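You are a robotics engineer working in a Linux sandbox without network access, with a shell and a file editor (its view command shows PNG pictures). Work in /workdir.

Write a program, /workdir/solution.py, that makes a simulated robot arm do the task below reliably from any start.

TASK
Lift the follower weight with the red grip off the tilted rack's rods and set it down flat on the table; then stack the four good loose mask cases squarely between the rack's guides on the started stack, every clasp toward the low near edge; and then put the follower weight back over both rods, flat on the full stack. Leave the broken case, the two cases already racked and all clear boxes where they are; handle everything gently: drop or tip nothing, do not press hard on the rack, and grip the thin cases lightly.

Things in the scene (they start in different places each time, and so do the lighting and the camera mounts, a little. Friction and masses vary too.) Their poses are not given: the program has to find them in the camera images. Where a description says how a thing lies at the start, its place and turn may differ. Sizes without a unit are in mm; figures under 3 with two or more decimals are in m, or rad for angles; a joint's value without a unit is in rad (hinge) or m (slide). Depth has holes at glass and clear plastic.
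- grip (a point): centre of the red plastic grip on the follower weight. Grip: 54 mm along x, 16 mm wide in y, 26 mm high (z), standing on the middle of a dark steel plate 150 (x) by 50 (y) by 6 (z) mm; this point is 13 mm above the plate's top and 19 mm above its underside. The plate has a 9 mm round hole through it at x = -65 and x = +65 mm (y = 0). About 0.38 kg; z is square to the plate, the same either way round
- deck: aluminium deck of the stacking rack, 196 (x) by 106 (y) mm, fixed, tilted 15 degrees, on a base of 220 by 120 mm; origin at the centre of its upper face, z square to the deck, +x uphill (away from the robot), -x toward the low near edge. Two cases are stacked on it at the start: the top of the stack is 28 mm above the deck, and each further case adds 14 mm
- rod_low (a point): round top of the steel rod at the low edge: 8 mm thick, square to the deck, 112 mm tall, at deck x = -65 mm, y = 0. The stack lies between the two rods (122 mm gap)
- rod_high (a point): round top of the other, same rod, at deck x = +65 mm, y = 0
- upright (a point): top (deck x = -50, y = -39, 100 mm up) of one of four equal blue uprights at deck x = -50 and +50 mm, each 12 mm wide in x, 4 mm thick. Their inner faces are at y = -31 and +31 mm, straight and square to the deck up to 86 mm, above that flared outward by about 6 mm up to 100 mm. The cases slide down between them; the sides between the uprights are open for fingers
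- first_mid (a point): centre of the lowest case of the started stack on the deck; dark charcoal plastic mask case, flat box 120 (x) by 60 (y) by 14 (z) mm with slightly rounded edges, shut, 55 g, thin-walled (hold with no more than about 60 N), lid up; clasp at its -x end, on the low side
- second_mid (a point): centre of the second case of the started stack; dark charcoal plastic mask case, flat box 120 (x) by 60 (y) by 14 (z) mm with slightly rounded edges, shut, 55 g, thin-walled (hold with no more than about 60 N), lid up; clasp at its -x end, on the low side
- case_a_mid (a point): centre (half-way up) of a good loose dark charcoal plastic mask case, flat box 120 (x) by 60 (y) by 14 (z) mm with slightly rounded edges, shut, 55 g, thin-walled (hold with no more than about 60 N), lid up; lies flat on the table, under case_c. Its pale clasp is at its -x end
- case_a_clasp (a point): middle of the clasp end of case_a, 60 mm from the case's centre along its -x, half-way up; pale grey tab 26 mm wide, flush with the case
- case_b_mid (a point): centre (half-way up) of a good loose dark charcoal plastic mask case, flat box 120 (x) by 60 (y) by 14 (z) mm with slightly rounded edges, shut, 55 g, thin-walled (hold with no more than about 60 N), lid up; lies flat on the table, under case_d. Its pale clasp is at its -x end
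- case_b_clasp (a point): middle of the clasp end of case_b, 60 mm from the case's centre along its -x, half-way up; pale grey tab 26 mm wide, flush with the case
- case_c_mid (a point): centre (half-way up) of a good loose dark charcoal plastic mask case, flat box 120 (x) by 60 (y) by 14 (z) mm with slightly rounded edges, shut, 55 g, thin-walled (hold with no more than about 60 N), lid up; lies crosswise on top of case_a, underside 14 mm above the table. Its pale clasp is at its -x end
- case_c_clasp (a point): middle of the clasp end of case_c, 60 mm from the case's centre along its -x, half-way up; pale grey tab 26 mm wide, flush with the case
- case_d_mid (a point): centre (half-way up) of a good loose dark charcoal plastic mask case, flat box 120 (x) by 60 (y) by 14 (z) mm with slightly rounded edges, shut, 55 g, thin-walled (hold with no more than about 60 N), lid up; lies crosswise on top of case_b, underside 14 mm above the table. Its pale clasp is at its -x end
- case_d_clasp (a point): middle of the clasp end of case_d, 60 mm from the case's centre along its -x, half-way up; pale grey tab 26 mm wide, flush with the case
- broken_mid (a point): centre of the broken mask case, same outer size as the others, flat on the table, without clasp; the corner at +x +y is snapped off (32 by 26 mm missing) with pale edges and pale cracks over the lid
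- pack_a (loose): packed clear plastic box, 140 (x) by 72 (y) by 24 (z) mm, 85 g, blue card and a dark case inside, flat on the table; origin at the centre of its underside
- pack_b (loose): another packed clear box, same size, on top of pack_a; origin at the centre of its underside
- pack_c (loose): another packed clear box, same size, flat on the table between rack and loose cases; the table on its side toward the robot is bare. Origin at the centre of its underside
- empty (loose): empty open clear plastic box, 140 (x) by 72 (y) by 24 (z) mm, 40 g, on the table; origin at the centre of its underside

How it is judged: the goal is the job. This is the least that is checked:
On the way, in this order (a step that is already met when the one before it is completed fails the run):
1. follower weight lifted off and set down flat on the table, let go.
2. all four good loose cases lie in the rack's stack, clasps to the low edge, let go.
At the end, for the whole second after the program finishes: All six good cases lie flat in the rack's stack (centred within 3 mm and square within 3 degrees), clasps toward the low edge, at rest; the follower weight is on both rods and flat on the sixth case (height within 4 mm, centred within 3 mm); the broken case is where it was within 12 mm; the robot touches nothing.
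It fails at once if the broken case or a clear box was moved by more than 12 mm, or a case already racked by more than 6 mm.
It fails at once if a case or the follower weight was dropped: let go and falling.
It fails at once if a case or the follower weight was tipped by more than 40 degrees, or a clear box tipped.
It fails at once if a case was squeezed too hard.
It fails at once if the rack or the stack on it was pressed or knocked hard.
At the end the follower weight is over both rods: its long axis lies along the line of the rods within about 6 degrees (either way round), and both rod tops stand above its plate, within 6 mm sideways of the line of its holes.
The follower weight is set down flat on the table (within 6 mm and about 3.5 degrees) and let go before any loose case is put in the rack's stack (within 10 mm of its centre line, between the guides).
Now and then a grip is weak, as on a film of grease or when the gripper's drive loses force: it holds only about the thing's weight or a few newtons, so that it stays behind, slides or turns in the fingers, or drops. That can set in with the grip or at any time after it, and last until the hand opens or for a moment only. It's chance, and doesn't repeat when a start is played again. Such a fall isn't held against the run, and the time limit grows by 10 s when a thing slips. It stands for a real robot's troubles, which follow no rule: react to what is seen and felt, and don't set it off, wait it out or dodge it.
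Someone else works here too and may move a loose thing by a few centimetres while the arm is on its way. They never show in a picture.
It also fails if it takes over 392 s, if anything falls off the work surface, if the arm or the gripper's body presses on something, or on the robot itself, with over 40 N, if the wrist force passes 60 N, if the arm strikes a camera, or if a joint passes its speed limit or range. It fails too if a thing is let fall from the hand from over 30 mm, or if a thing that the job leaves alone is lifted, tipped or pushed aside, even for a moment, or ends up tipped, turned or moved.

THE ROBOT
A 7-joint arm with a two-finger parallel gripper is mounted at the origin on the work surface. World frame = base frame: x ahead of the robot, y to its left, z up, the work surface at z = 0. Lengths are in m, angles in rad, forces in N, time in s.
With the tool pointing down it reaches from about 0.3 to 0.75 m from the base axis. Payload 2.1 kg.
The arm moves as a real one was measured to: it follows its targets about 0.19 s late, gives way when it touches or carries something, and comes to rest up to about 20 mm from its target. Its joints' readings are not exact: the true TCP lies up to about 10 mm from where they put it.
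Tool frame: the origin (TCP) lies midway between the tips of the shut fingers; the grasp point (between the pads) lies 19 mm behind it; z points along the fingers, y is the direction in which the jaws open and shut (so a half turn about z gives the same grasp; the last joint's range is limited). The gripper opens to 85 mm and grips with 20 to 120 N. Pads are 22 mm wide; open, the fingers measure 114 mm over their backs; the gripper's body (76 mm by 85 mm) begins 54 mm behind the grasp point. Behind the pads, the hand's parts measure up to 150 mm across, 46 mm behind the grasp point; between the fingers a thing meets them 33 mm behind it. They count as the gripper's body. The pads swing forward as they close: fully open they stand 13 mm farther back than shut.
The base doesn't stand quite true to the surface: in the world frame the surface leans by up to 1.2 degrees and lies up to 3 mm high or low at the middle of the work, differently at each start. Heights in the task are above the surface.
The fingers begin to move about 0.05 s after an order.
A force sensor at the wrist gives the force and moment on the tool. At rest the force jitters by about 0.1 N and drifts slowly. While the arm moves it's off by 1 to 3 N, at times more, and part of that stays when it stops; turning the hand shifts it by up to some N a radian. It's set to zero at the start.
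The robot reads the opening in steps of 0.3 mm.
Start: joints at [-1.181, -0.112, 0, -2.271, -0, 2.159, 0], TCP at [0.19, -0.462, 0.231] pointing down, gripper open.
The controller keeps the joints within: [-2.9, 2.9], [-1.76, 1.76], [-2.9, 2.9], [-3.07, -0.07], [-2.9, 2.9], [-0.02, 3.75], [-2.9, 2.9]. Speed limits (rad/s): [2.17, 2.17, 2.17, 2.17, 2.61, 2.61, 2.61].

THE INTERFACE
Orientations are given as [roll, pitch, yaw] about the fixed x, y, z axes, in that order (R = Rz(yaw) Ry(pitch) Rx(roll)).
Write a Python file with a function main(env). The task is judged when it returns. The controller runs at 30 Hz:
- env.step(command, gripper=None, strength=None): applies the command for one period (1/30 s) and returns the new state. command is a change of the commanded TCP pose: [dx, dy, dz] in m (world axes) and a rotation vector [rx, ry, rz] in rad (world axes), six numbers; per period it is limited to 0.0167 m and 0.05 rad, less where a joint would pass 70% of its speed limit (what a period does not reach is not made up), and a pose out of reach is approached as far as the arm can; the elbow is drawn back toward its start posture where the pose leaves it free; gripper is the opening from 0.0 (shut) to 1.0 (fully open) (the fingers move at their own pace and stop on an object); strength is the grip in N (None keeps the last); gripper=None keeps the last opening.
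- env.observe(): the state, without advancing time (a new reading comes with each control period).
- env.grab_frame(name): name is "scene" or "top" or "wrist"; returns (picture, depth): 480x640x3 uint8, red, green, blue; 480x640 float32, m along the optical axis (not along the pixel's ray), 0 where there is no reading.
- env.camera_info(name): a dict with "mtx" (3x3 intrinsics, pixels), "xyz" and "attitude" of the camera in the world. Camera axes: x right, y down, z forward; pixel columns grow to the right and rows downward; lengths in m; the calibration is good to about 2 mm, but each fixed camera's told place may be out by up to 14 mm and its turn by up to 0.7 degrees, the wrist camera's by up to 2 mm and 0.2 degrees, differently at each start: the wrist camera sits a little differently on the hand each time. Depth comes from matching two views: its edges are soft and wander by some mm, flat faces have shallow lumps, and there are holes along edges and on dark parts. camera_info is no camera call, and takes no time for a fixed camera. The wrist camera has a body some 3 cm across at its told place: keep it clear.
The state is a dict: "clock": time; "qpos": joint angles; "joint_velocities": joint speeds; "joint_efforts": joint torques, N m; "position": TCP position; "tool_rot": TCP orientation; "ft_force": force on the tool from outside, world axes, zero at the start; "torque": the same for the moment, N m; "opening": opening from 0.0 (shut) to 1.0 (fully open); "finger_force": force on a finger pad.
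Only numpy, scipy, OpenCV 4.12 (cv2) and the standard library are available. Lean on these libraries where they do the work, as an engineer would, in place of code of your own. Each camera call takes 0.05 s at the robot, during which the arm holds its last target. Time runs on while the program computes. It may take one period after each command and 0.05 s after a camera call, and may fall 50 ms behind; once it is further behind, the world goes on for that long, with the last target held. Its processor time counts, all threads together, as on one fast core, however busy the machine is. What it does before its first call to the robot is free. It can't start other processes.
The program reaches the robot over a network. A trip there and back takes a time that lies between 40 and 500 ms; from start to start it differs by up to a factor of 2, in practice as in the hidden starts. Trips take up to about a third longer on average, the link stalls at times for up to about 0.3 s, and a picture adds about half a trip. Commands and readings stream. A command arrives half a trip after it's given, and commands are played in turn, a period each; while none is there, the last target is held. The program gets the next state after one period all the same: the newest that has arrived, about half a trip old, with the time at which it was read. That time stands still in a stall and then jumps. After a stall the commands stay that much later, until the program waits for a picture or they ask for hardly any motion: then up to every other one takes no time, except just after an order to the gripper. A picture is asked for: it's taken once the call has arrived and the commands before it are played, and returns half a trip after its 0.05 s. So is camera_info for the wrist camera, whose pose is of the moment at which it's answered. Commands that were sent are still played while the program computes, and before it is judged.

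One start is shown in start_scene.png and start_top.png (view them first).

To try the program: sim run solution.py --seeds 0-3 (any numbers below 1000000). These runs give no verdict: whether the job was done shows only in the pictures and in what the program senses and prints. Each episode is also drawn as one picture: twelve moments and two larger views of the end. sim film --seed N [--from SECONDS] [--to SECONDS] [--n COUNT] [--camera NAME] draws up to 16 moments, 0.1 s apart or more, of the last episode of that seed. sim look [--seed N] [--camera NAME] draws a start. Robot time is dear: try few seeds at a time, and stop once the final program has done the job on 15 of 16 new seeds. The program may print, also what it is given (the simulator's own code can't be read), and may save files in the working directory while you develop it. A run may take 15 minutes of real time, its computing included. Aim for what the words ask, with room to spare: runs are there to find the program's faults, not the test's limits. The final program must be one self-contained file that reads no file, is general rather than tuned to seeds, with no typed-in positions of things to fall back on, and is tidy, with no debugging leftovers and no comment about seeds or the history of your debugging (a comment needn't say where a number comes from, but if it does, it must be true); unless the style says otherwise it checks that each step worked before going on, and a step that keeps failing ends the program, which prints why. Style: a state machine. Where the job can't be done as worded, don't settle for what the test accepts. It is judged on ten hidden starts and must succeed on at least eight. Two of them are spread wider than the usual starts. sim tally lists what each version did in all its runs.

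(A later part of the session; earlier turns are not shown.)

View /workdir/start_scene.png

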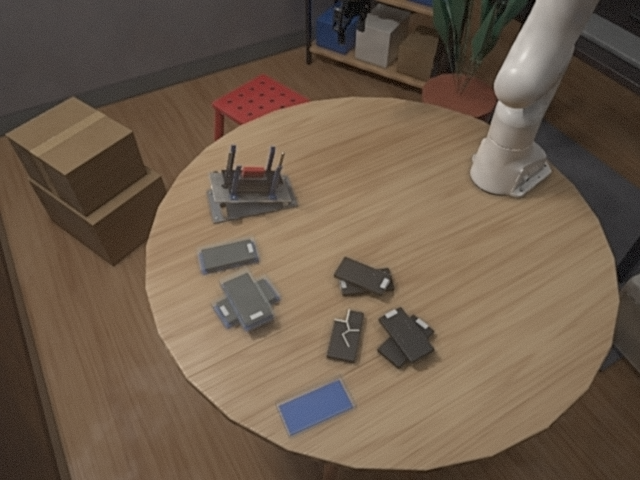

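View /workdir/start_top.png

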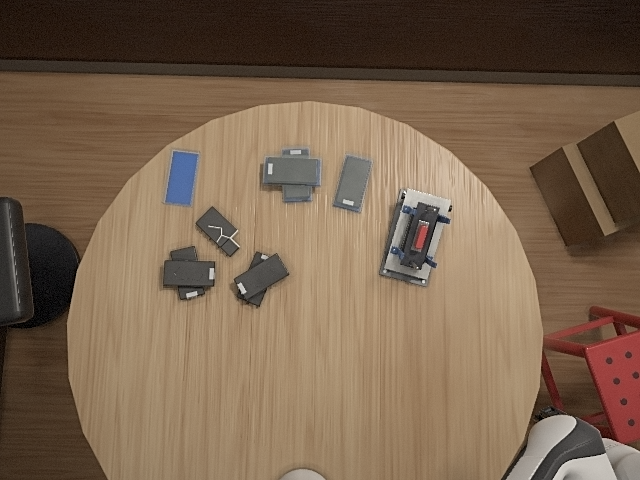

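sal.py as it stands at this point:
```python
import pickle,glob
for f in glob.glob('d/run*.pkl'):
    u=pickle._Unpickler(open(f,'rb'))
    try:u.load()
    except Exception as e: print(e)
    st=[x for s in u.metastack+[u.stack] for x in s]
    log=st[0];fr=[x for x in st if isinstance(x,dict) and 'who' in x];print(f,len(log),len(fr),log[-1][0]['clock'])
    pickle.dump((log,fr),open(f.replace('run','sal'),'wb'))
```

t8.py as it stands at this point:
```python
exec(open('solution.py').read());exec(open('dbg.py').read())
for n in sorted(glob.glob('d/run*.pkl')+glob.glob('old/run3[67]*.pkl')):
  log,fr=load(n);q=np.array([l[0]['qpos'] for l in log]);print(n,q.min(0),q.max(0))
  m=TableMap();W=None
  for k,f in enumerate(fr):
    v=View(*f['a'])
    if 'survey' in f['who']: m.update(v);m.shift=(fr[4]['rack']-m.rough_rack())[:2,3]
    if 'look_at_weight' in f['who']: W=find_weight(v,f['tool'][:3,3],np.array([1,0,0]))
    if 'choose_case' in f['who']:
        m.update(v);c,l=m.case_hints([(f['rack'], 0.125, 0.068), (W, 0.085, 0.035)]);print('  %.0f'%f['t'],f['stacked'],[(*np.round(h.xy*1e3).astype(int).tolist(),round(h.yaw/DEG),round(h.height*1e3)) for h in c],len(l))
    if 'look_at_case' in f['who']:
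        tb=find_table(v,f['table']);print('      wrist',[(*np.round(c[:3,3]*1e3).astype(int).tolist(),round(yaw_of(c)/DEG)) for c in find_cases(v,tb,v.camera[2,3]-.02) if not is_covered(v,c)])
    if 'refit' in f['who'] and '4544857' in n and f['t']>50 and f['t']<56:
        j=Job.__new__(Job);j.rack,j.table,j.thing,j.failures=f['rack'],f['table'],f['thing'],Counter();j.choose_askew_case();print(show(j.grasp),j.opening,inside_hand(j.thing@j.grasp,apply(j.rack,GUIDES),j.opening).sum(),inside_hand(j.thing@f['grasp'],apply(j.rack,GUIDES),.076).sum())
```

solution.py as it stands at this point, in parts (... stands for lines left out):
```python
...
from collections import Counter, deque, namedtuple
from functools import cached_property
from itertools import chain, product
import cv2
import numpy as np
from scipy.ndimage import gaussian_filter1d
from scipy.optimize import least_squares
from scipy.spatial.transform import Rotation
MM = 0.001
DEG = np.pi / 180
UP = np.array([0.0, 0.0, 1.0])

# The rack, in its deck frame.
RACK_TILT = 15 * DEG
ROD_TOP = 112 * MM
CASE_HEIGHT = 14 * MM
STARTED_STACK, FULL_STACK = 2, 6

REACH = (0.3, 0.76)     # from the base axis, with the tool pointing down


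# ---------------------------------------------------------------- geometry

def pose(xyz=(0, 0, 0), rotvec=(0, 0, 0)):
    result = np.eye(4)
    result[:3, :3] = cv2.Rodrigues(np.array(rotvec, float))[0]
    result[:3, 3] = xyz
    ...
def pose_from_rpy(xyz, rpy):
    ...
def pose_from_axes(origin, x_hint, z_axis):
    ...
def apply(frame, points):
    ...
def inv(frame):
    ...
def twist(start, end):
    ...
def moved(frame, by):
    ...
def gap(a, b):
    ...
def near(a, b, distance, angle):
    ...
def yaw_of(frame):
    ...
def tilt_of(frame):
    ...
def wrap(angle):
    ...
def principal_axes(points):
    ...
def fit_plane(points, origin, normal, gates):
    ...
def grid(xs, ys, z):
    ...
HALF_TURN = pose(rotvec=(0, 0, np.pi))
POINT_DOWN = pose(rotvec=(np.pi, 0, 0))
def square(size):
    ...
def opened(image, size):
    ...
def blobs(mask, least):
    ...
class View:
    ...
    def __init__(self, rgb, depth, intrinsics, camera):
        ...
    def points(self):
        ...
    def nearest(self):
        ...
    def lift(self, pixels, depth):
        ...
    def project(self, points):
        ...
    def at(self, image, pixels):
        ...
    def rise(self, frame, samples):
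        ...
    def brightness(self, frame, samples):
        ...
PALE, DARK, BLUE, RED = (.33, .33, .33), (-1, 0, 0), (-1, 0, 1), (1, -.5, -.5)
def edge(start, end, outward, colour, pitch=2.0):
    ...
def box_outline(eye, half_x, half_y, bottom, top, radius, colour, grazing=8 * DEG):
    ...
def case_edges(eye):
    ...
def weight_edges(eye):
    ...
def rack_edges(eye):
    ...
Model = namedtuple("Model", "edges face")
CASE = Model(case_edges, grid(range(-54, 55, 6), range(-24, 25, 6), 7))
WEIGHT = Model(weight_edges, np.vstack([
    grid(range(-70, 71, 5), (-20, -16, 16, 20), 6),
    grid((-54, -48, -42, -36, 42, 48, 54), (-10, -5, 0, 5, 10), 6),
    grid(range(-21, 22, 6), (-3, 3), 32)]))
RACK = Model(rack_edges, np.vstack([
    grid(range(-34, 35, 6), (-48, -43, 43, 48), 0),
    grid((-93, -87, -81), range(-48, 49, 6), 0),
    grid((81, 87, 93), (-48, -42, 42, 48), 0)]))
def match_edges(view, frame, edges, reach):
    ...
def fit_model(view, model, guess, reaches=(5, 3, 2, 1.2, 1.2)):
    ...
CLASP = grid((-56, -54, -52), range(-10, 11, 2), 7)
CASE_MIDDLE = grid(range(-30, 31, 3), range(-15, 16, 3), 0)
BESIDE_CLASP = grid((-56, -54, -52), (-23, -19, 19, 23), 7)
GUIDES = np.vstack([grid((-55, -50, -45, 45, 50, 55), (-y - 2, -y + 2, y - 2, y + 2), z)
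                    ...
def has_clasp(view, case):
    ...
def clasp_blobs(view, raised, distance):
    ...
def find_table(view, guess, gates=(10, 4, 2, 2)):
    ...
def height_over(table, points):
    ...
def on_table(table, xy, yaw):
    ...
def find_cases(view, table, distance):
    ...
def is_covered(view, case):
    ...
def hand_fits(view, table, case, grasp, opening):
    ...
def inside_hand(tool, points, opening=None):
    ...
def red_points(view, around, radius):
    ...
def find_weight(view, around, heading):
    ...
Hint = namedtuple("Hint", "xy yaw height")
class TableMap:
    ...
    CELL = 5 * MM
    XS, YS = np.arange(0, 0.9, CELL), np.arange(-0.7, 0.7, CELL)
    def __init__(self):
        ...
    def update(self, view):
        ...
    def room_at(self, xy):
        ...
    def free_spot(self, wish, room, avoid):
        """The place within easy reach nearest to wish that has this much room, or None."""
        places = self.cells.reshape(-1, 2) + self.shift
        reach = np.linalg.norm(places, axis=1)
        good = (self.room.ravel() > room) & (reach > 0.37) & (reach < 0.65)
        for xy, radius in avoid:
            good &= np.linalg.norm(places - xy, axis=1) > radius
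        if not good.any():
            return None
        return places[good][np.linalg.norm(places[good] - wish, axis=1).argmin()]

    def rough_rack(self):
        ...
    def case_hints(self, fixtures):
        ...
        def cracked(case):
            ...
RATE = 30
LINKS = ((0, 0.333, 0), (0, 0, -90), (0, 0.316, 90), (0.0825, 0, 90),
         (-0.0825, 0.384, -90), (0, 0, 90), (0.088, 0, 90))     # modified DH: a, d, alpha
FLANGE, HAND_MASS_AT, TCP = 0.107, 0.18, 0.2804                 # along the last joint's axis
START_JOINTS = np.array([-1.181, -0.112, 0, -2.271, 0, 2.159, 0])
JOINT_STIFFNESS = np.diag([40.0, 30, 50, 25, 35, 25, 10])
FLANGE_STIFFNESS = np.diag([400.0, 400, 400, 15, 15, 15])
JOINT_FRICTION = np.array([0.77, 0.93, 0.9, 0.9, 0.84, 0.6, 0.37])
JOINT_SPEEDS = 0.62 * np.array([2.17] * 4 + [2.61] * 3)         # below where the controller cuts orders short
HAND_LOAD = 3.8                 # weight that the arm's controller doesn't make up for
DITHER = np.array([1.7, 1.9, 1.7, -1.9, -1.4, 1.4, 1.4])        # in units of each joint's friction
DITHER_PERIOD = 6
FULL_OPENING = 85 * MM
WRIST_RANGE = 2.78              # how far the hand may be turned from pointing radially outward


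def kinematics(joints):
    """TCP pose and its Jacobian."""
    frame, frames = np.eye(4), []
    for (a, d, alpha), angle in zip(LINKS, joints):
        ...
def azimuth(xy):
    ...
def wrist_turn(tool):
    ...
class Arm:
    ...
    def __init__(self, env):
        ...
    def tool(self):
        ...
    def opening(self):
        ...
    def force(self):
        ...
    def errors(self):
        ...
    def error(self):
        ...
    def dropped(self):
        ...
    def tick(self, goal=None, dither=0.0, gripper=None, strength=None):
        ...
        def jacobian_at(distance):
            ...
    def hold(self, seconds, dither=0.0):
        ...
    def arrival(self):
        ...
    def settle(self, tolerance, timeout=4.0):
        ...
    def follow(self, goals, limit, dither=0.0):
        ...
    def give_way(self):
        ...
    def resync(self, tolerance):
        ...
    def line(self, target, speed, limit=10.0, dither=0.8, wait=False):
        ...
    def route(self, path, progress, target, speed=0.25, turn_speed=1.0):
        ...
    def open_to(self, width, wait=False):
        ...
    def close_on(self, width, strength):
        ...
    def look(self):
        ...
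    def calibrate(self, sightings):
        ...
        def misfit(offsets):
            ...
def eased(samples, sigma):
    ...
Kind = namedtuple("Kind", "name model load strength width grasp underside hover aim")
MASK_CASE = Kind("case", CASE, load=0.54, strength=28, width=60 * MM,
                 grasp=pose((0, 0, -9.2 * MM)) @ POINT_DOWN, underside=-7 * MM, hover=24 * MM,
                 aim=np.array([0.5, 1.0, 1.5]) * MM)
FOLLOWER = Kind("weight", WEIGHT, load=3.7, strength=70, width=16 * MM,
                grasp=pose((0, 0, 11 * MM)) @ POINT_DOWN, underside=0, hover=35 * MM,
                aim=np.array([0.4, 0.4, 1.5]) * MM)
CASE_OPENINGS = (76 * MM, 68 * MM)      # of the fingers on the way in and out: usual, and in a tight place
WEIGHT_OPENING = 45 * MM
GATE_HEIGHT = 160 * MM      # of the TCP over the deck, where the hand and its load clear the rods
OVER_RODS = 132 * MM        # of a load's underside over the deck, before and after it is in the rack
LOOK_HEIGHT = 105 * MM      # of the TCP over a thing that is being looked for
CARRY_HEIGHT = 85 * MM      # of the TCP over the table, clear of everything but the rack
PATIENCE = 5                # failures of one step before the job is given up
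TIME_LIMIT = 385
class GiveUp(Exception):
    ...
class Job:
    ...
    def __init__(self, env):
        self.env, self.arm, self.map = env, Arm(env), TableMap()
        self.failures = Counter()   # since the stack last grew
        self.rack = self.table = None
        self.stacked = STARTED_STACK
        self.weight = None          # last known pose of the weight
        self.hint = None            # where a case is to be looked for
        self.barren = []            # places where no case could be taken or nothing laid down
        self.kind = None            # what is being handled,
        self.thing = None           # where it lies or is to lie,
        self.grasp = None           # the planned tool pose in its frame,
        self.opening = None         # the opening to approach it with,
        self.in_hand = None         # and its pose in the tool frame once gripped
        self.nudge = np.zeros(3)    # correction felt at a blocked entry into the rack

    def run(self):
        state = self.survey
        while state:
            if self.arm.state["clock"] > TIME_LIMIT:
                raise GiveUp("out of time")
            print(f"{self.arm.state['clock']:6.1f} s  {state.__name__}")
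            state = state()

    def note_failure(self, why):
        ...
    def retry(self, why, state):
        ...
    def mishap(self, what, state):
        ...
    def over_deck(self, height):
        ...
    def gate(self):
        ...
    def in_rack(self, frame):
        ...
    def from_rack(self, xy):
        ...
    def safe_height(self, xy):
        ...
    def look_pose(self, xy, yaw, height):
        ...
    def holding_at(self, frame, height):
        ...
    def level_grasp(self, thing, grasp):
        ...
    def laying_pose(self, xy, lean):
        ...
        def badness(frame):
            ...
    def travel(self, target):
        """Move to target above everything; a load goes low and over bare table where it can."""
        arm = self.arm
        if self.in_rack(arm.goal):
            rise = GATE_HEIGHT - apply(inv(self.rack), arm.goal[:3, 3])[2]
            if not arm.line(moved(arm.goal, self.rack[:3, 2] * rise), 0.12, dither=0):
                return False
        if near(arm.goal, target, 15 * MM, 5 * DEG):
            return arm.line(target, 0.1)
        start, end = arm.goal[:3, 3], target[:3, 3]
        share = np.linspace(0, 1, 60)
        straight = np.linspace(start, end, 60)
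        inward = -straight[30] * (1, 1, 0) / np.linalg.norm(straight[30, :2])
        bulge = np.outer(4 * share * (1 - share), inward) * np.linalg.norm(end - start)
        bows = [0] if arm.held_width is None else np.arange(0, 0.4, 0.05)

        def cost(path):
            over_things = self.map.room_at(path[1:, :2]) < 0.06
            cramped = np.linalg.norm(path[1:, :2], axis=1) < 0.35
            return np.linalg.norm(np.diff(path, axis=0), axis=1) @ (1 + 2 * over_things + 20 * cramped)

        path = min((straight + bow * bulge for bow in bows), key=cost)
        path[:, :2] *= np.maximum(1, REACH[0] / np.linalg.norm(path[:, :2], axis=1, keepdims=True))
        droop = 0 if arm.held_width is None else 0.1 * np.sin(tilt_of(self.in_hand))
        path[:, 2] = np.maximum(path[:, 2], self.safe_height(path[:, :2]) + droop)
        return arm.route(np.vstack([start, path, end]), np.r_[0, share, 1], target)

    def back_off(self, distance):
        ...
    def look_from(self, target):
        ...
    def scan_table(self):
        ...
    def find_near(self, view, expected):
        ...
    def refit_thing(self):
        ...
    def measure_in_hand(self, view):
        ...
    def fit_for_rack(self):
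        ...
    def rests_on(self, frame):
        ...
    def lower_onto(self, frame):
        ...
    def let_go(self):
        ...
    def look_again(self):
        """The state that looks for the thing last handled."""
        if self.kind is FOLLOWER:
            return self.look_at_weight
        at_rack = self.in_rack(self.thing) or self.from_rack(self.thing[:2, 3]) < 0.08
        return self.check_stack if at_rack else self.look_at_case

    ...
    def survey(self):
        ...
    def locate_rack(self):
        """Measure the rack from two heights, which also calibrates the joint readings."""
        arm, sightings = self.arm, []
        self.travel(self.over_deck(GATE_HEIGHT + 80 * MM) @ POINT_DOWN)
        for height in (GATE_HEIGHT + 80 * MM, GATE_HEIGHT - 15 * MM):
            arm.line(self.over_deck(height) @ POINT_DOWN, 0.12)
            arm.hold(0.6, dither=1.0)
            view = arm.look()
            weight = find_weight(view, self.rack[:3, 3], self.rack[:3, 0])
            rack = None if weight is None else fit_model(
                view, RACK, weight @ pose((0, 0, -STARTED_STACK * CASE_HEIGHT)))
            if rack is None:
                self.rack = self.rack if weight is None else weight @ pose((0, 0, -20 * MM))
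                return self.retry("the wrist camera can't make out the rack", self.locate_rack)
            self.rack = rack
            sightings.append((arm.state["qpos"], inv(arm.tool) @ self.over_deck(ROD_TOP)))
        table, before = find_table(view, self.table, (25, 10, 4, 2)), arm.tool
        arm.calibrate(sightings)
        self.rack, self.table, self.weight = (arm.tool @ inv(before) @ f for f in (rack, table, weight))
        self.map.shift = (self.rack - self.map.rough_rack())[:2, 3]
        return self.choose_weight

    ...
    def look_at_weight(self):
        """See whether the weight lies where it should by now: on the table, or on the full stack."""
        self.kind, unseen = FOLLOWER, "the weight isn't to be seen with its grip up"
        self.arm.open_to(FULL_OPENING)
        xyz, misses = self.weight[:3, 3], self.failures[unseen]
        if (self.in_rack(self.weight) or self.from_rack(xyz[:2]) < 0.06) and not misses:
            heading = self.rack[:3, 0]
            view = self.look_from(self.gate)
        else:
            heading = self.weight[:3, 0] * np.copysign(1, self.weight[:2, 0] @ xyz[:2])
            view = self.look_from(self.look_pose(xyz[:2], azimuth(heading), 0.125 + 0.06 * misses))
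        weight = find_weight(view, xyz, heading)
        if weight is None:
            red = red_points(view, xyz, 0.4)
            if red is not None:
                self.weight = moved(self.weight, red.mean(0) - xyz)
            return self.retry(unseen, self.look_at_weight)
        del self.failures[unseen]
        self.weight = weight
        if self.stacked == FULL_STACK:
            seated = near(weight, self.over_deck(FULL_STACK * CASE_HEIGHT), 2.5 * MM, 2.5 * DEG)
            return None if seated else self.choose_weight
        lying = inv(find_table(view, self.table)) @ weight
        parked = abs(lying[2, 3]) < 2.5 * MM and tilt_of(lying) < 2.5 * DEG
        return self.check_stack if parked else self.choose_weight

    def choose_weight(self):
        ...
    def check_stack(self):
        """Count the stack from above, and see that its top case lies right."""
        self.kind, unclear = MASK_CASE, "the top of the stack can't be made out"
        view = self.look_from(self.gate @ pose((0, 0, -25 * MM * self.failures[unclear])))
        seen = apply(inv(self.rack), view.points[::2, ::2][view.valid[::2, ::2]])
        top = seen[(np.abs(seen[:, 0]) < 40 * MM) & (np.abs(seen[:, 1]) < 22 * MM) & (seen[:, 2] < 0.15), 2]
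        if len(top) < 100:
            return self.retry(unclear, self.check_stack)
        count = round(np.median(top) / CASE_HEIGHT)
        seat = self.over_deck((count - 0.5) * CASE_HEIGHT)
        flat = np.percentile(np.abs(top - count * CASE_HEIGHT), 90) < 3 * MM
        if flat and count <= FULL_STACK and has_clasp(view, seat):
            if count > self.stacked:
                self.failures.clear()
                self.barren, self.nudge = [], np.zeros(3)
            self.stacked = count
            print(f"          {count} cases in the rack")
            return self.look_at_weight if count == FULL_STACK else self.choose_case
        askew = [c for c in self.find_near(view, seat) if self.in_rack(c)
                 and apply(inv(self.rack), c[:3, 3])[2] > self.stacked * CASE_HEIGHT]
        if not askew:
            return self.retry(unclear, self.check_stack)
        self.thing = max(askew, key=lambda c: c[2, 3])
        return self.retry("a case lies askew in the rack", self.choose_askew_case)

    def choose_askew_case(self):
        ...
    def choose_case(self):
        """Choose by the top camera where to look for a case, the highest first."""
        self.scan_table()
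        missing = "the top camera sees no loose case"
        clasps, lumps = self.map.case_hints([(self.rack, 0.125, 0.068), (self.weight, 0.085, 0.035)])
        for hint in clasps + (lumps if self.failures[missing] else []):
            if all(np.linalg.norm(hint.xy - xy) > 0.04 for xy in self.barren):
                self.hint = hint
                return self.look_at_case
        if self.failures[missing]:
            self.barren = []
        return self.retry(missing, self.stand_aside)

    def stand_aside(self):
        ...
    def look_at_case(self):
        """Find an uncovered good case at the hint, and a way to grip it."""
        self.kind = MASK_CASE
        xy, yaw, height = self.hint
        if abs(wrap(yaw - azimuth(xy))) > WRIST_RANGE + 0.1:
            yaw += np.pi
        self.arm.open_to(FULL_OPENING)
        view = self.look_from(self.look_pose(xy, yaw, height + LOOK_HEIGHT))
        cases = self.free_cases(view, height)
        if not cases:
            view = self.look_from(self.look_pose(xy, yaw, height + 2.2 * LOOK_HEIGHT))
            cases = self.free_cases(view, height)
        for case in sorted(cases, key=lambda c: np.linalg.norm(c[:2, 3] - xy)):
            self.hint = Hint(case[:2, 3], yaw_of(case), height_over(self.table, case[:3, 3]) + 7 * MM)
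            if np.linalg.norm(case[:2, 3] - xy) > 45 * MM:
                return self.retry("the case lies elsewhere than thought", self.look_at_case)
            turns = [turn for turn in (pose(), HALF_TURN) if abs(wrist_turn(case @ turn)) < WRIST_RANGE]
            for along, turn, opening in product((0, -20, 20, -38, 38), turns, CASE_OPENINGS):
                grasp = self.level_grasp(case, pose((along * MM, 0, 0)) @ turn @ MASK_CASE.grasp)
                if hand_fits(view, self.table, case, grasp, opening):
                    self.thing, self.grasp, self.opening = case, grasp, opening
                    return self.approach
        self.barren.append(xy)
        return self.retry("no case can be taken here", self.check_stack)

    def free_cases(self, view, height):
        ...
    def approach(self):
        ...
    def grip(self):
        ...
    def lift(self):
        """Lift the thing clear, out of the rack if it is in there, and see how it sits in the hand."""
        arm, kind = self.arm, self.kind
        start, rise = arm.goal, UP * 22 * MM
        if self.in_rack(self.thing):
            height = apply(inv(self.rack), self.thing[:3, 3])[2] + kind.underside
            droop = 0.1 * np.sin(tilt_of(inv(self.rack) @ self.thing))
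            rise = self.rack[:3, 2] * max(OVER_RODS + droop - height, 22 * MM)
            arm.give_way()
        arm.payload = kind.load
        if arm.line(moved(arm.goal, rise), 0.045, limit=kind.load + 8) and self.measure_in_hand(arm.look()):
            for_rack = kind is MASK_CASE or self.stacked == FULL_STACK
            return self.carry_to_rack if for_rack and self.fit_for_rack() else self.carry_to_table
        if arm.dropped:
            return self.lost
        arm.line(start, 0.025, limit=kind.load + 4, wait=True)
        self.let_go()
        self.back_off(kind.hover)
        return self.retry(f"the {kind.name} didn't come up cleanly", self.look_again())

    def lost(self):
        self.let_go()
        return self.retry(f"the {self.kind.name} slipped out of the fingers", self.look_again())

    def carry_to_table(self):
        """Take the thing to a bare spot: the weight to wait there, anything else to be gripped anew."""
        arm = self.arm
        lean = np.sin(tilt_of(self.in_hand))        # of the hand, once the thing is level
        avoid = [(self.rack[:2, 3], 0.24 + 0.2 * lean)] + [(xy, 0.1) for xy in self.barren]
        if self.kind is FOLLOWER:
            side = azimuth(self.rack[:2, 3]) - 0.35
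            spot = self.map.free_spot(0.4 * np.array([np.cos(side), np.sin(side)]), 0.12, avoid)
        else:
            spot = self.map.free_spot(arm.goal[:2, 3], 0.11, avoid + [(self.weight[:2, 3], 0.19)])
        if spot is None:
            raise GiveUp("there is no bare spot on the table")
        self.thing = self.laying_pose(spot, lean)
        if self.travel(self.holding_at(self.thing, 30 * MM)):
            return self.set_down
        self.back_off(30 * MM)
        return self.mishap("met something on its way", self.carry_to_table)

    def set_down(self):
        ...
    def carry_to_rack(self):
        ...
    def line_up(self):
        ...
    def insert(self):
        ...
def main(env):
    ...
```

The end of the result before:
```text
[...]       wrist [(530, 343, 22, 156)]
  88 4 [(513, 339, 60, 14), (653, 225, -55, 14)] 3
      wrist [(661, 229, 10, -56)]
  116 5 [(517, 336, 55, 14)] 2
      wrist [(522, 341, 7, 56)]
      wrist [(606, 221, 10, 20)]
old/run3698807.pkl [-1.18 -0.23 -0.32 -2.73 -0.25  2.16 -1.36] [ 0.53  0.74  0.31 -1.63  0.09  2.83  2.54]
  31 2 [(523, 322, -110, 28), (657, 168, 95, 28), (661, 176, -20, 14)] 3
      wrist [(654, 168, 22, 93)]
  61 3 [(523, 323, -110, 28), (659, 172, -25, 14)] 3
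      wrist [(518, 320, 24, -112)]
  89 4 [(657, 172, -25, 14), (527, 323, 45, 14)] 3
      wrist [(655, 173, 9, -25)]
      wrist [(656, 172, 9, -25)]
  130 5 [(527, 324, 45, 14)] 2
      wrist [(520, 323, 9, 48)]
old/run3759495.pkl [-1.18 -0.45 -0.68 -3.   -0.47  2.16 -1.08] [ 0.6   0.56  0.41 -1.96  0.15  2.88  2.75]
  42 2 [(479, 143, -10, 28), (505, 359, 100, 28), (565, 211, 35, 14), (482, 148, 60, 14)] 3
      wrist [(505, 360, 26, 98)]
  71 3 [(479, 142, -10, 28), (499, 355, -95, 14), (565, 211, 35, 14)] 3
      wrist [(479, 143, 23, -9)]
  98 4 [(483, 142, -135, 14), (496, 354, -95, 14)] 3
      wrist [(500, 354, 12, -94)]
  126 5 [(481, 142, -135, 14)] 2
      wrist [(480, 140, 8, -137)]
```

```bash
cd /workdir; python3 - <<'E'
exec(open('ed.py').read())
rep("WRIST_RANGE = 2.78","WRIST_RANGE = 2.72")
between("            cramped = np.linalg.norm","        droop = 0 if","""            return np.linalg.norm(np.diff(path, axis=0), axis=1) @ (1 + 2 * over_things)

        def clear_of_base(path):
            reach = np.linalg.norm(path[:, :2], axis=1)
            least = np.minimum(ROOMY_REACH, np.linspace(reach[0], reach[-1], len(reach)))
            return np.column_stack([path[:, :2] * np.maximum(1, least / reach)[:, None], path[:, 2]])

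        path = min((clear_of_base(straight + bow * bulge) for bow in bows), key=cost)
""")
rep("REACH = (0.3, 0.76)     # from the base axis, with the tool pointing down\n","REACH = (0.3, 0.76)     # from the base axis, with the tool pointing down\nROOMY_REACH = 0.37      # beyond this the elbow and wrist have range to spare\n")
rep("reach > 0.37","reach > ROOMY_REACH")
rep("self.look_pose(xy, yaw, height + 2.2 * LOOK_HEIGHT))","self.look_pose(xy, yaw - np.copysign(0.7, wrap(yaw - azimuth(xy))),\n                                                 height + 2 * LOOK_HEIGHT))")
rep("        view = self.look_from(self.gate @ pose((0, 0, -25 * MM * self.failures[unclear])))","        aside = self.failures[unclear] * np.array([0, 15, -20]) * MM\n        view = self.look_from(self.gate @ pose(aside))")
rep("""            print(f"{self.arm.state['clock']:6.1f} s""","""            self.failures[state] += 1
            if self.failures[state] > 3 * PATIENCE:
                raise GiveUp(f"no progress, and {state.__name__} keeps coming up")
            print(f"{self.arm.state['clock']:6.1f} s""")
rep("self.failures = Counter()   # since the stack last grew","self.failures = Counter()   # failures and visits to states since the stack last grew")
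rep("""        arm, sightings = self.arm, []
        self.travel(self.over_deck(GATE_HEIGHT + 80 * MM) @ POINT_DOWN)
        for height in (GATE_HEIGHT + 80 * MM, GATE_HEIGHT - 15 * MM):
""","""        arm, sightings, unclear = self.arm, [], "the wrist camera can't make out the rack"
        heights = GATE_HEIGHT + (np.array([80, -15]) + 10 * self.failures[unclear]) * MM
        self.travel(self.over_deck(heights[0]) @ POINT_DOWN)
        for height in heights:
""")
between("            rack = None if weight is None else fit_model(","            self.rack = rack\n","""            if weight is None:
                return self.retry(unclear, self.locate_rack)
            self.rack = weight @ pose((0, 0, -STARTED_STACK * CASE_HEIGHT))
            rack = fit_model(view, RACK, self.rack)
            if rack is None:
                return self.retry(unclear, self.locate_rack)
""")
between("        start, rise = arm.goal, UP * 22 * MM","    def lost(self):",'''        planned, from_rack, rise = self.in_hand, self.in_rack(self.thing), UP * 22 * MM
        if from_rack:
            height = apply(inv(self.rack), self.thing[:3, 3])[2] + kind.underside
            droop = 0.1 * np.sin(tilt_of(inv(self.rack) @ self.thing))
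            rise = self.rack[:3, 2] * max(OVER_RODS + droop - height, 22 * MM)
            arm.give_way()
        arm.payload = kind.load
        lifted = arm.line(moved(arm.goal, rise), 0.045, limit=kind.load + 8)
        seen = lifted and self.measure_in_hand(arm.look())
        if arm.dropped:
            return self.lost
        firm = (seen and near(self.in_hand, planned, 6 * MM, 4 * DEG)
                and arm.state["finger_force"] > 0.4 * kind.strength)
        if firm and self.fit_for_rack() and (kind is MASK_CASE or self.stacked == FULL_STACK):
            return self.carry_to_rack
        if firm or (lifted and from_rack):
            return self.carry_to_table
        return self.retry(f"the {kind.name} didn't come up cleanly", self.put_back)

    def put_back(self):
        """Lay the thing back where it was taken from, to grip it anew."""
        support = self.thing @ pose((0, 0, self.kind.underside))
        self.arm.line(self.holding_at(support, 4 * MM), 0.03, limit=self.kind.load + 4)
        self.lower_onto(support)
        self.let_go()
        self.back_off(self.kind.hover)
        return self.look_again()

''')
rep("""        lean = np.sin(tilt_of(self.in_hand))        # of the hand, once the thing is level
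""","""        if tilt_of(self.in_hand) > 50 * DEG:
            raise GiveUp(f"the {self.kind.name} hangs too steeply in the fingers to be laid flat")
        lean = np.sin(tilt_of(self.in_hand))        # of the hand, once the thing is level
""")
rep("""        \"\"\"Count the stack from above""","""        \"\"\"Count the stack from above""")
save()
E
awk 'length>110{print FILENAME": "FNR": "length}' solution.py; sed -n '/^class Arm/,$p' solution.py | head -330
```

```bash
cd /workdir; cat > t9.py <<'E'
exec(open('solution.py').read());exec(open('dbg.py').read())
for n in sorted(glob.glob('d/run*.pkl')+glob.glob('old/run3[67]*.pkl')):
  log,fr=load(n);A=[];B=[];C=[]
  for k,f in enumerate(fr):
    v=View(*f['a']);r=lambda c:round(v.brightness(c,CLASP)/max(1,v.brightness(c,BESIDE_CLASP)),1)
    if 'check_stack' in f['who']:
        seen = apply(inv(f['rack']), v.points[::2, ::2][v.valid[::2, ::2]]);top = seen[(np.abs(seen[:, 0]) < 40 * MM) & (np.abs(seen[:, 1]) < 22 * MM) & (seen[:, 2] < 0.15), 2]
        if len(top)>100:c=round(np.median(top)/.014);A.append((r(f['rack']@pose((0,0,(c-.5)*.014))),round(float(np.percentile(abs(top-c*.014),90)*1e3),1)))
    if 'look_at_case' in f['who']: B+=[r(c) for c in find_cases(v,find_table(v,f['table']),v.camera[2,3]-.02)]
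    if 'survey' in f['who'] or 'locate' in f['who']:
        m=np.zeros((480,640),bool);px=v.project(red_points(v,np.array([.5,-.25,0]),.3))[0].round().astype(int);c=v.rgb[px[:,1],px[:,0]];C.append((len(c),np.median(c,0).astype(int).tolist()))
  print(A,B,C,sep='\n  ')
E
python3 t9.py
```

```text
solution.py: 543: 115
class Arm:
    """Makes the soft, sticky arm follow a goal pose closely.

    The pose sent to the controller is the goal plus the spring deflection needed
    against gravity and joint friction, a slight dither that keeps resting joints
    from sticking during fine work, and a trim learned from the remaining error.
    """

    def __init__(self, env):
        self.env = env
        asked = env.observe()["clock"]
        camera = env.camera_info("wrist")
        self.state = env.observe()
        self.lag = int((self.state["clock"] - asked + 0.3) * RATE)   # periods from order to reading
        self.intrinsics = camera["mtx"]
        self.offsets = np.zeros(7)
        self.mount = inv(self.tool) @ pose_from_rpy(camera["xyz"], camera["attitude"])
        self.sent = kinematics(START_JOINTS)[0]
        self.goal = self.tool
        self.trim = np.zeros(6)
        self.payload = self.carried = self.dither = 0.0
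        self.ticks = 0
        self.fresh = True           # whether the last period brought a new reading
        self.forces = deque([self.state["ft_force"]], DITHER_PERIOD)
        self.poses = deque([self.tool], 2 * DITHER_PERIOD)
        self.held_width = None      # of the thing between the fingers

    @property
    def tool(self):
        return kinematics(self.state["qpos"] + self.offsets)[0]

    @property
    def opening(self):
        return self.state["opening"] * FULL_OPENING

    @property
    def force(self):
        return np.mean(self.forces, 0)

    def errors(self):
        """Mean twist from the tool to the goal, over the last dither cycle but one and over the last."""
        twists = [twist(tool, self.goal) for tool in self.poses]
        return np.mean(twists[:DITHER_PERIOD], 0), np.mean(twists[-DITHER_PERIOD:], 0)

    @property
    def error(self):
        return self.errors()[1]

    @property
    def dropped(self):
        return self.held_width is not None and self.opening < self.held_width - 6 * MM

    def tick(self, goal=None, dither=0.0, gripper=None, strength=None):
        """One control period."""
        goal = self.goal if goal is None else goal
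        tool, jacobian = kinematics(self.state["qpos"] + self.offsets)

        def jacobian_at(distance):
            lever = tool[:3, 2] * (distance - TCP)
            return np.vstack([jacobian[:3] + np.cross(jacobian[3:].T, lever).T, jacobian[3:]])

        self.ticks += 1
        self.dither += np.clip(dither - self.dither, -0.25, 0.25)
        self.carried += np.clip(self.payload - self.carried, -0.3, 0.3)
        to_joints = np.linalg.pinv(jacobian)
        sliding = np.tanh(to_joints @ twist(self.goal, goal) * RATE / 0.01)
        shake = self.dither * DITHER * np.cos(2 * np.pi * self.ticks / DITHER_PERIOD)
        torque = (HAND_LOAD * jacobian_at(HAND_MASS_AT)[2] + self.carried * jacobian[2]
                  + JOINT_FRICTION * (0.95 * sliding + (1 - np.abs(sliding)) * shake))
        flange = jacobian_at(FLANGE)
        stiffness = JOINT_STIFFNESS + flange.T @ FLANGE_STIFFNESS @ flange
        lead = jacobian @ (np.linalg.solve(stiffness, torque) - self.offsets) + self.trim
        command = twist(self.sent, moved(goal, lead))
        command /= max(1, np.linalg.norm(command[:3]) / 0.015, np.linalg.norm(command[3:]) / 0.043,
                       np.max(np.abs(to_joints @ command) * RATE / JOINT_SPEEDS))
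        clock = self.state["clock"]
        self.state = self.env.step(command, gripper, strength)
        self.sent, self.goal = moved(self.sent, command), goal
        self.fresh = self.state["clock"] > clock
        if self.fresh:
            self.forces.append(self.state["ft_force"])
            self.poses.append(self.tool)

    def hold(self, seconds, dither=0.0):
        for _ in range(int(seconds * RATE)):
            self.tick(dither=dither)

    def arrival(self):
        """Keep yielding the goal until the readings show the tool at it, or at rest short of it."""
        for waited in range(self.lag + 2 * RATE):
            earlier, error = self.errors()
            there = np.linalg.norm(error[:3]) < 1.5 * MM and waited > self.lag / 2
            still = np.linalg.norm((error - earlier)[:3]) < 0.4 * MM and waited > self.lag + 2
            if self.fresh and (there or still):
                return
            yield self.goal

    def settle(self, tolerance, timeout=4.0):
        """Close in on the goal in free space, to within a tolerance along each tool axis."""
        self.follow(self.arrival(), np.inf, 1.0)
        self.hold(0.3, 1.0)
        bound = np.repeat((0.02, 0.06), 3)
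        for _ in range(int(timeout * RATE)):
            error = self.error
            if self.dropped or (np.all(np.abs(error[:3] @ self.goal[:3, :3]) < tolerance)
                                and np.linalg.norm(error[3:]) < 0.3 * DEG):
                return
            self.trim = np.clip(self.trim + self.fresh * error * 0.5 / (self.lag + 12), -bound, bound)
            self.tick(dither=1.0)

    def follow(self, goals, limit, dither=0.0):
        """Run through goals. False if the load is lost, or the force changes by more than limit."""
        start = self.force
        for goal in goals:
            self.tick(goal, dither)
            if self.dropped:
                return False
            if np.linalg.norm(self.force - start) > limit:
                self.give_way()
                return False
        return True

    def give_way(self):
        """Take the goal back to where the tool is."""
        start, back = self.goal, twist(self.goal, self.tool)
        for share in np.linspace(0, 1, 6)[1:]:
            self.tick(moved(start, back * share))
        self.hold(self.lag / RATE)

    def resync(self, tolerance):
        """At rest in free space: write off any part of past orders that the controller didn't reach."""
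        if not near(self.tool, self.goal, tolerance, 2 * DEG):
            self.hold(self.lag / RATE + 1.0, dither=1.0)
            if np.linalg.norm(self.error[:3]) > 3 * MM or np.linalg.norm(self.error[3:]) > DEG:
                self.sent, self.goal = (moved(frame, -self.error) for frame in (self.sent, self.goal))

    def line(self, target, speed, limit=10.0, dither=0.8, wait=False):
        """Move straight to a target and, if asked to, wait for the readings to get there."""
        start, way = self.goal, twist(self.goal, target)
        duration = max(np.linalg.norm(way[:3]) / speed, np.linalg.norm(way[3:]) / 0.6, 0.1)
        shares = eased(np.linspace(0, 1, int(duration * RATE) + 1), 1.5 + 15 * speed)
        goals = [moved(start, way * share) for share in shares]
        return self.follow(chain(goals, self.arrival() if wait else ()), limit, dither)

    def route(self, path, progress, target, speed=0.25, turn_speed=1.0):
        """Move along a path of points, turning to target as progress goes from 0 to 1."""
        start = self.goal
        bearing = azimuth(path) - azimuth(path[0])
        yaw = bearing + progress * (wrist_turn(target) - wrist_turn(start))
        lean = twist(moved(start, np.r_[0, 0, 0, 0, 0, yaw[-1]]), target)[3:]
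        steps = np.max([np.linalg.norm(np.diff(path, axis=0), axis=1) / speed,
                        np.hypot(np.diff(yaw), np.diff(progress) * np.linalg.norm(lean)) / turn_speed,
                        np.abs(np.diff(yaw - bearing)) / (1.3 * turn_speed)], axis=0)
        times = np.r_[0, np.cumsum(steps + 1e-6)]
        ticks = np.linspace(0, times[-1], int(times[-1] * RATE) + 2)
        table = np.column_stack([np.interp(ticks, times, c) for c in (*path.T, yaw, progress)])
        goals = [moved(moved(start, np.r_[0, 0, 0, 0, 0, row[3]]),
                       np.r_[row[:3] - start[:3, 3], lean * row[4]]) for row in eased(table, 4)]
        return self.follow(goals, 14.0)

    def open_to(self, width, wait=False):
        self.held_width = None
        self.tick(gripper=width / FULL_OPENING)
        for _ in range(3 * RATE if wait else 0):
            if self.opening > width - 4 * MM:
                return
            self.tick()

    def close_on(self, width, strength):
        """Close the fingers, slowly at the touch, and tell whether they hold something this wide."""
        for step in np.arange(width + 8 * MM, width - 3 * MM, -1.2 * MM):
            self.tick(dither=0.6, gripper=step / FULL_OPENING, strength=strength)
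        self.tick(gripper=0.0)
        openings = deque(maxlen=4)
        for _ in range(3 * RATE):
            self.tick()
            if self.fresh:
                openings.append(self.opening)
            if len(openings) == 4 and np.ptp(openings) < 0.7 * MM and self.opening < width + 3 * MM:
                break
        if abs(self.opening - width) < 3 * MM:
            self.held_width = width
        return self.held_width is not None

    def look(self):
        """A wrist picture with the arm at rest."""
        self.hold(0.27)
        rgb, depth = self.env.grab_frame("wrist")
        self.state = self.env.observe()
        return View(rgb, depth, self.intrinsics, self.tool @ self.mount)

    def calibrate(self, sightings):
        """Find the joint readings' offsets from (joints, pose in the tool frame) of one fixed thing."""
        def misfit(offsets):
            seen = [kinematics(joints + offsets)[0] @ local for joints, local in sightings]
            spread = [twist(seen[0], other) / np.repeat((0.2 * MM, 0.2 * DEG), 3) for other in seen[1:]]
            return np.r_[np.ravel(spread), offsets / 0.015]

        before = self.tool
        self.offsets = least_squares(misfit, self.offsets, x_scale=0.01, max_nfev=5).x
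        self.goal = self.tool @ inv(before) @ self.goal


def eased(samples, sigma):
    """Samples, one per period, with their start, end and corners smoothed."""
    pad = [(int(2 * sigma) + 1,) * 2] + [(0, 0)] * (samples.ndim - 1)
    return gaussian_filter1d(np.pad(samples, pad, "edge"), sigma, axis=0, mode="nearest", truncate=2)


# ---------------------------------------------------------------- the job

# load: its weight; grasp: the tool in the thing's frame; underside: its height in that frame;
# hover: how far above the grasp the open fingers are clear of it;
# aim: how closely it is lined up over the rods, along the tool's axes.
Kind = namedtuple("Kind", "name model load strength width grasp underside hover aim")
MASK_CASE = Kind("case", CASE, load=0.54, strength=28, width=60 * MM,
                 grasp=pose((0, 0, -9.2 * MM)) @ POINT_DOWN, underside=-7 * MM, hover=24 * MM,
                 aim=np.array([0.5, 1.0, 1.5]) * MM)
FOLLOWER = Kind("weight", WEIGHT, load=3.7, strength=70, width=16 * MM,
                grasp=pose((0, 0, 11 * MM)) @ POINT_DOWN, underside=0, hover=35 * MM,
                aim=np.array([0.4, 0.4, 1.5]) * MM)
CASE_OPENINGS = (76 * MM, 68 * MM)      # of the fingers on the way in and out: usual, and in a tight place
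WEIGHT_OPENING = 45 * MM

GATE_HEIGHT = 160 * MM      # of the TCP over the deck, where the hand and its load clear the rods
OVER_RODS = 132 * MM        # of a load's underside over the deck, before and after it is in the rack
LOOK_HEIGHT = 105 * MM      # of the TCP over a thing that is being looked for
CARRY_HEIGHT = 85 * MM      # of the TCP over the table, clear of everything but the rack
PATIENCE = 5                # failures of one step before the job is given up
TIME_LIMIT = 385


class GiveUp(Exception):
    pass


class Job:
    """The state machine. Each state is a method that returns the next one, or None when done.

    Weight and cases go through the same handling states, approach to set_down or
    insert. Whenever the hand has emptied, on purpose or not, a looking state
    sees how things stand and decides what is to be taken next.
    """

    def __init__(self, env):
        self.env, self.arm, self.map = env, Arm(env), TableMap()
        self.failures = Counter()   # failures and visits to states since the stack last grew
        self.rack = self.table = None
        self.stacked = STARTED_STACK
        self.weight = None          # last known pose of the weight
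        self.hint = None            # where a case is to be looked for
        self.barren = []            # places where no case could be taken or nothing laid down
        self.kind = None            # what is being handled,
        self.thing = None           # where it lies or is to lie,
        self.grasp = None           # the planned tool pose in its frame,
        self.opening = None         # the opening to approach it with,
        self.in_hand = None         # and its pose in the tool frame once gripped
        self.nudge = np.zeros(3)    # correction felt at a blocked entry into the rack

    def run(self):
        state = self.survey
        while state:
            if self.arm.state["clock"] > TIME_LIMIT:
                raise GiveUp("out of time")
            self.failures[state] += 1
            if self.failures[state] > 3 * PATIENCE:
                raise GiveUp(f"no progress, and {state.__name__} keeps coming up")
            print(f"{self.arm.state['clock']:6.1f} s  {state.__name__}")
            state = state()

    def note_failure(self, why):
        print(f"          {why}")
        self.failures[why] += 1
        if self.failures[why] >= PATIENCE:
            raise GiveUp(f"{why}, {PATIENCE} times")

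    def retry(self, why, state):
        self.note_failure(why)
        return state

    def mishap(self, what, state):
        """Like retry, for a step with a load: that may have been lost instead."""
        return self.lost if self.arm.dropped else self.retry(f"the {self.kind.name} {what}", state)

    # ---- places

    def over_deck(self, height):
        return self.rack @ pose((0, 0, height))

    @property
    def gate(self):
        return self.over_deck(GATE_HEIGHT) @ POINT_DOWN

    def in_rack(self, frame):
        x, y, z = apply(inv(self.rack), frame[:3, 3])
        return abs(x) < 0.07 and abs(y) < 0.045 and z < GATE_HEIGHT - 10 * MM

    def from_rack(self, xy):
        return np.linalg.norm(xy - self.over_deck(ROD_TOP)[:2, 3], axis=-1)

    def safe_height(self, xy):
        """The least TCP height at which the hand can move about freely."""
        return np.interp(self.from_rack(xy), (0.17, 0.22), (self.gate[2, 3], self.table[2, 3] + CARRY_HEIGHT))

    def look_pose(self, xy, yaw, height):
        xy = xy * np.clip(np.linalg.norm(xy), *REACH) / np.linalg.norm(xy)
        turn = np.clip(wrap(yaw - azimuth(xy)), -WRIST_RANGE, WRIST_RANGE)
        below = on_table(self.table, xy, azimuth(xy) + turn)
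        return below @ pose((0, 0, max(height, self.safe_height(xy) - below[2, 3]))) @ POINT_DOWN

    def holding_at(self, frame, height):
        """The tool pose that puts the held thing's underside this high over a frame."""
        return frame @ pose((0, 0, height - self.kind.underside)) @ inv(self.in_hand)

    def level_grasp(self, thing, grasp):
        """The grasp, swung about the jaws' axis so that the hand doesn't lean far with a thing askew."""
        upright = (self.rack if self.in_rack(thing) else self.table)[:3, 2] @ thing[:3, :3]
        lean = np.arctan2(upright[0], upright[2])
        swing = lean - np.clip(lean, -10 * DEG, 10 * DEG)
        return moved(grasp, np.array([0, 0, 11 * MM * abs(np.sin(swing)), 0, swing, 0]))

    def laying_pose(self, xy, lean):
        """How to lay the held thing on the table with the least turning, so that it can be gripped again.

        A leaning hand has to point back toward the base, or the wrist runs out of range.
        """
        def badness(frame):
            tool = self.holding_at(frame, 0)
            outward = tool[:2, 2] @ xy / np.linalg.norm(xy)
            return (abs(wrist_turn(tool) - wrist_turn(self.arm.goal))
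```

```text
[(2.4, 0.4), (1.4, 55.8), (1.4, 55.9), (1.4, 55.8), (1.5, 55.9), (1.4, 55.9)]
  [2.2]
  [(183, [173, 90, 85]), (2117, [165, 93, 93]), (3812, [176, 98, 98])]
[(2.5, 0.3), (2.3, 0.4), (2.9, 32.1), (2.3, 0.3), (2.3, 0.3), (2.2, 0.3)]
  [2.5, 2.8, 2.6, 2.5, 2.8, 2.7]
  [(165, [137, 78, 73]), (2155, [173, 89, 90]), (3998, [178, 91, 92])]
[(2.9, 0.4), (2.9, 0.4), (2.3, 31.8), (3.0, 0.6), (2.7, 0.5), (2.5, 0.6)]
  [2.5, 2.6, 2.6, 2.9, 2.6, 2.6]
  [(178, [175, 84, 81]), (2193, [153, 75, 75]), (4059, [172, 87, 87])]
[(3.2, 0.4), (3.2, 0.4), (3.2, 0.4), (3.1, 0.3), (2.9, 0.3), (2.9, 0.3), (2.3, 2.7), (2.7, 0.5)]
  [2.7, 2.8, 2.5, 2.7, 2.9, 2.7, 6.5, 2.7]
  [(138, [169, 94, 90]), (2169, [164, 81, 81]), (3984, [181, 89, 89])]
[(3.4, 0.4), (3.4, 0.4), (3.2, 0.5), (2.9, 0.5), (2.3, 0.4)]
  [2.6, 2.6, 2.5, 2.4]
  [(168, [164, 81, 79]), (2091, [178, 90, 89]), (4052, [193, 97, 97])]
[(2.9, 0.4), (3.0, 0.4), (2.7, 0.4), (2.6, 0.3), (2.5, 0.4)]
  [2.5, 2.4, 2.5, 2.4, 2.6, 2.7]
  [(225, [149, 71, 69]), (2080, [138, 73, 73]), (3671, [160, 84, 84])]
[(2.3, 0.5), (2.2, 0.4), (2.3, 0.5), (2.2, 0.4), (2.2, 0.3)]
  [2.4, 2.4, 2.4, 2.5, 2.4]
  [(150, [152, 79, 76]), (2086, [177, 94, 95]), (3927, [192, 102, 103])]
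[(2.9, 0.4), (2.6, 0.4), (2.3, 0.3), (2.6, 0.3), (2.4, 0.4)]
  [2.5, 2.6, 2.6, 2.7]
  [(190, [144, 74, 71]), (2017, [174, 92, 93]), (3816, [192, 102, 102])]
```

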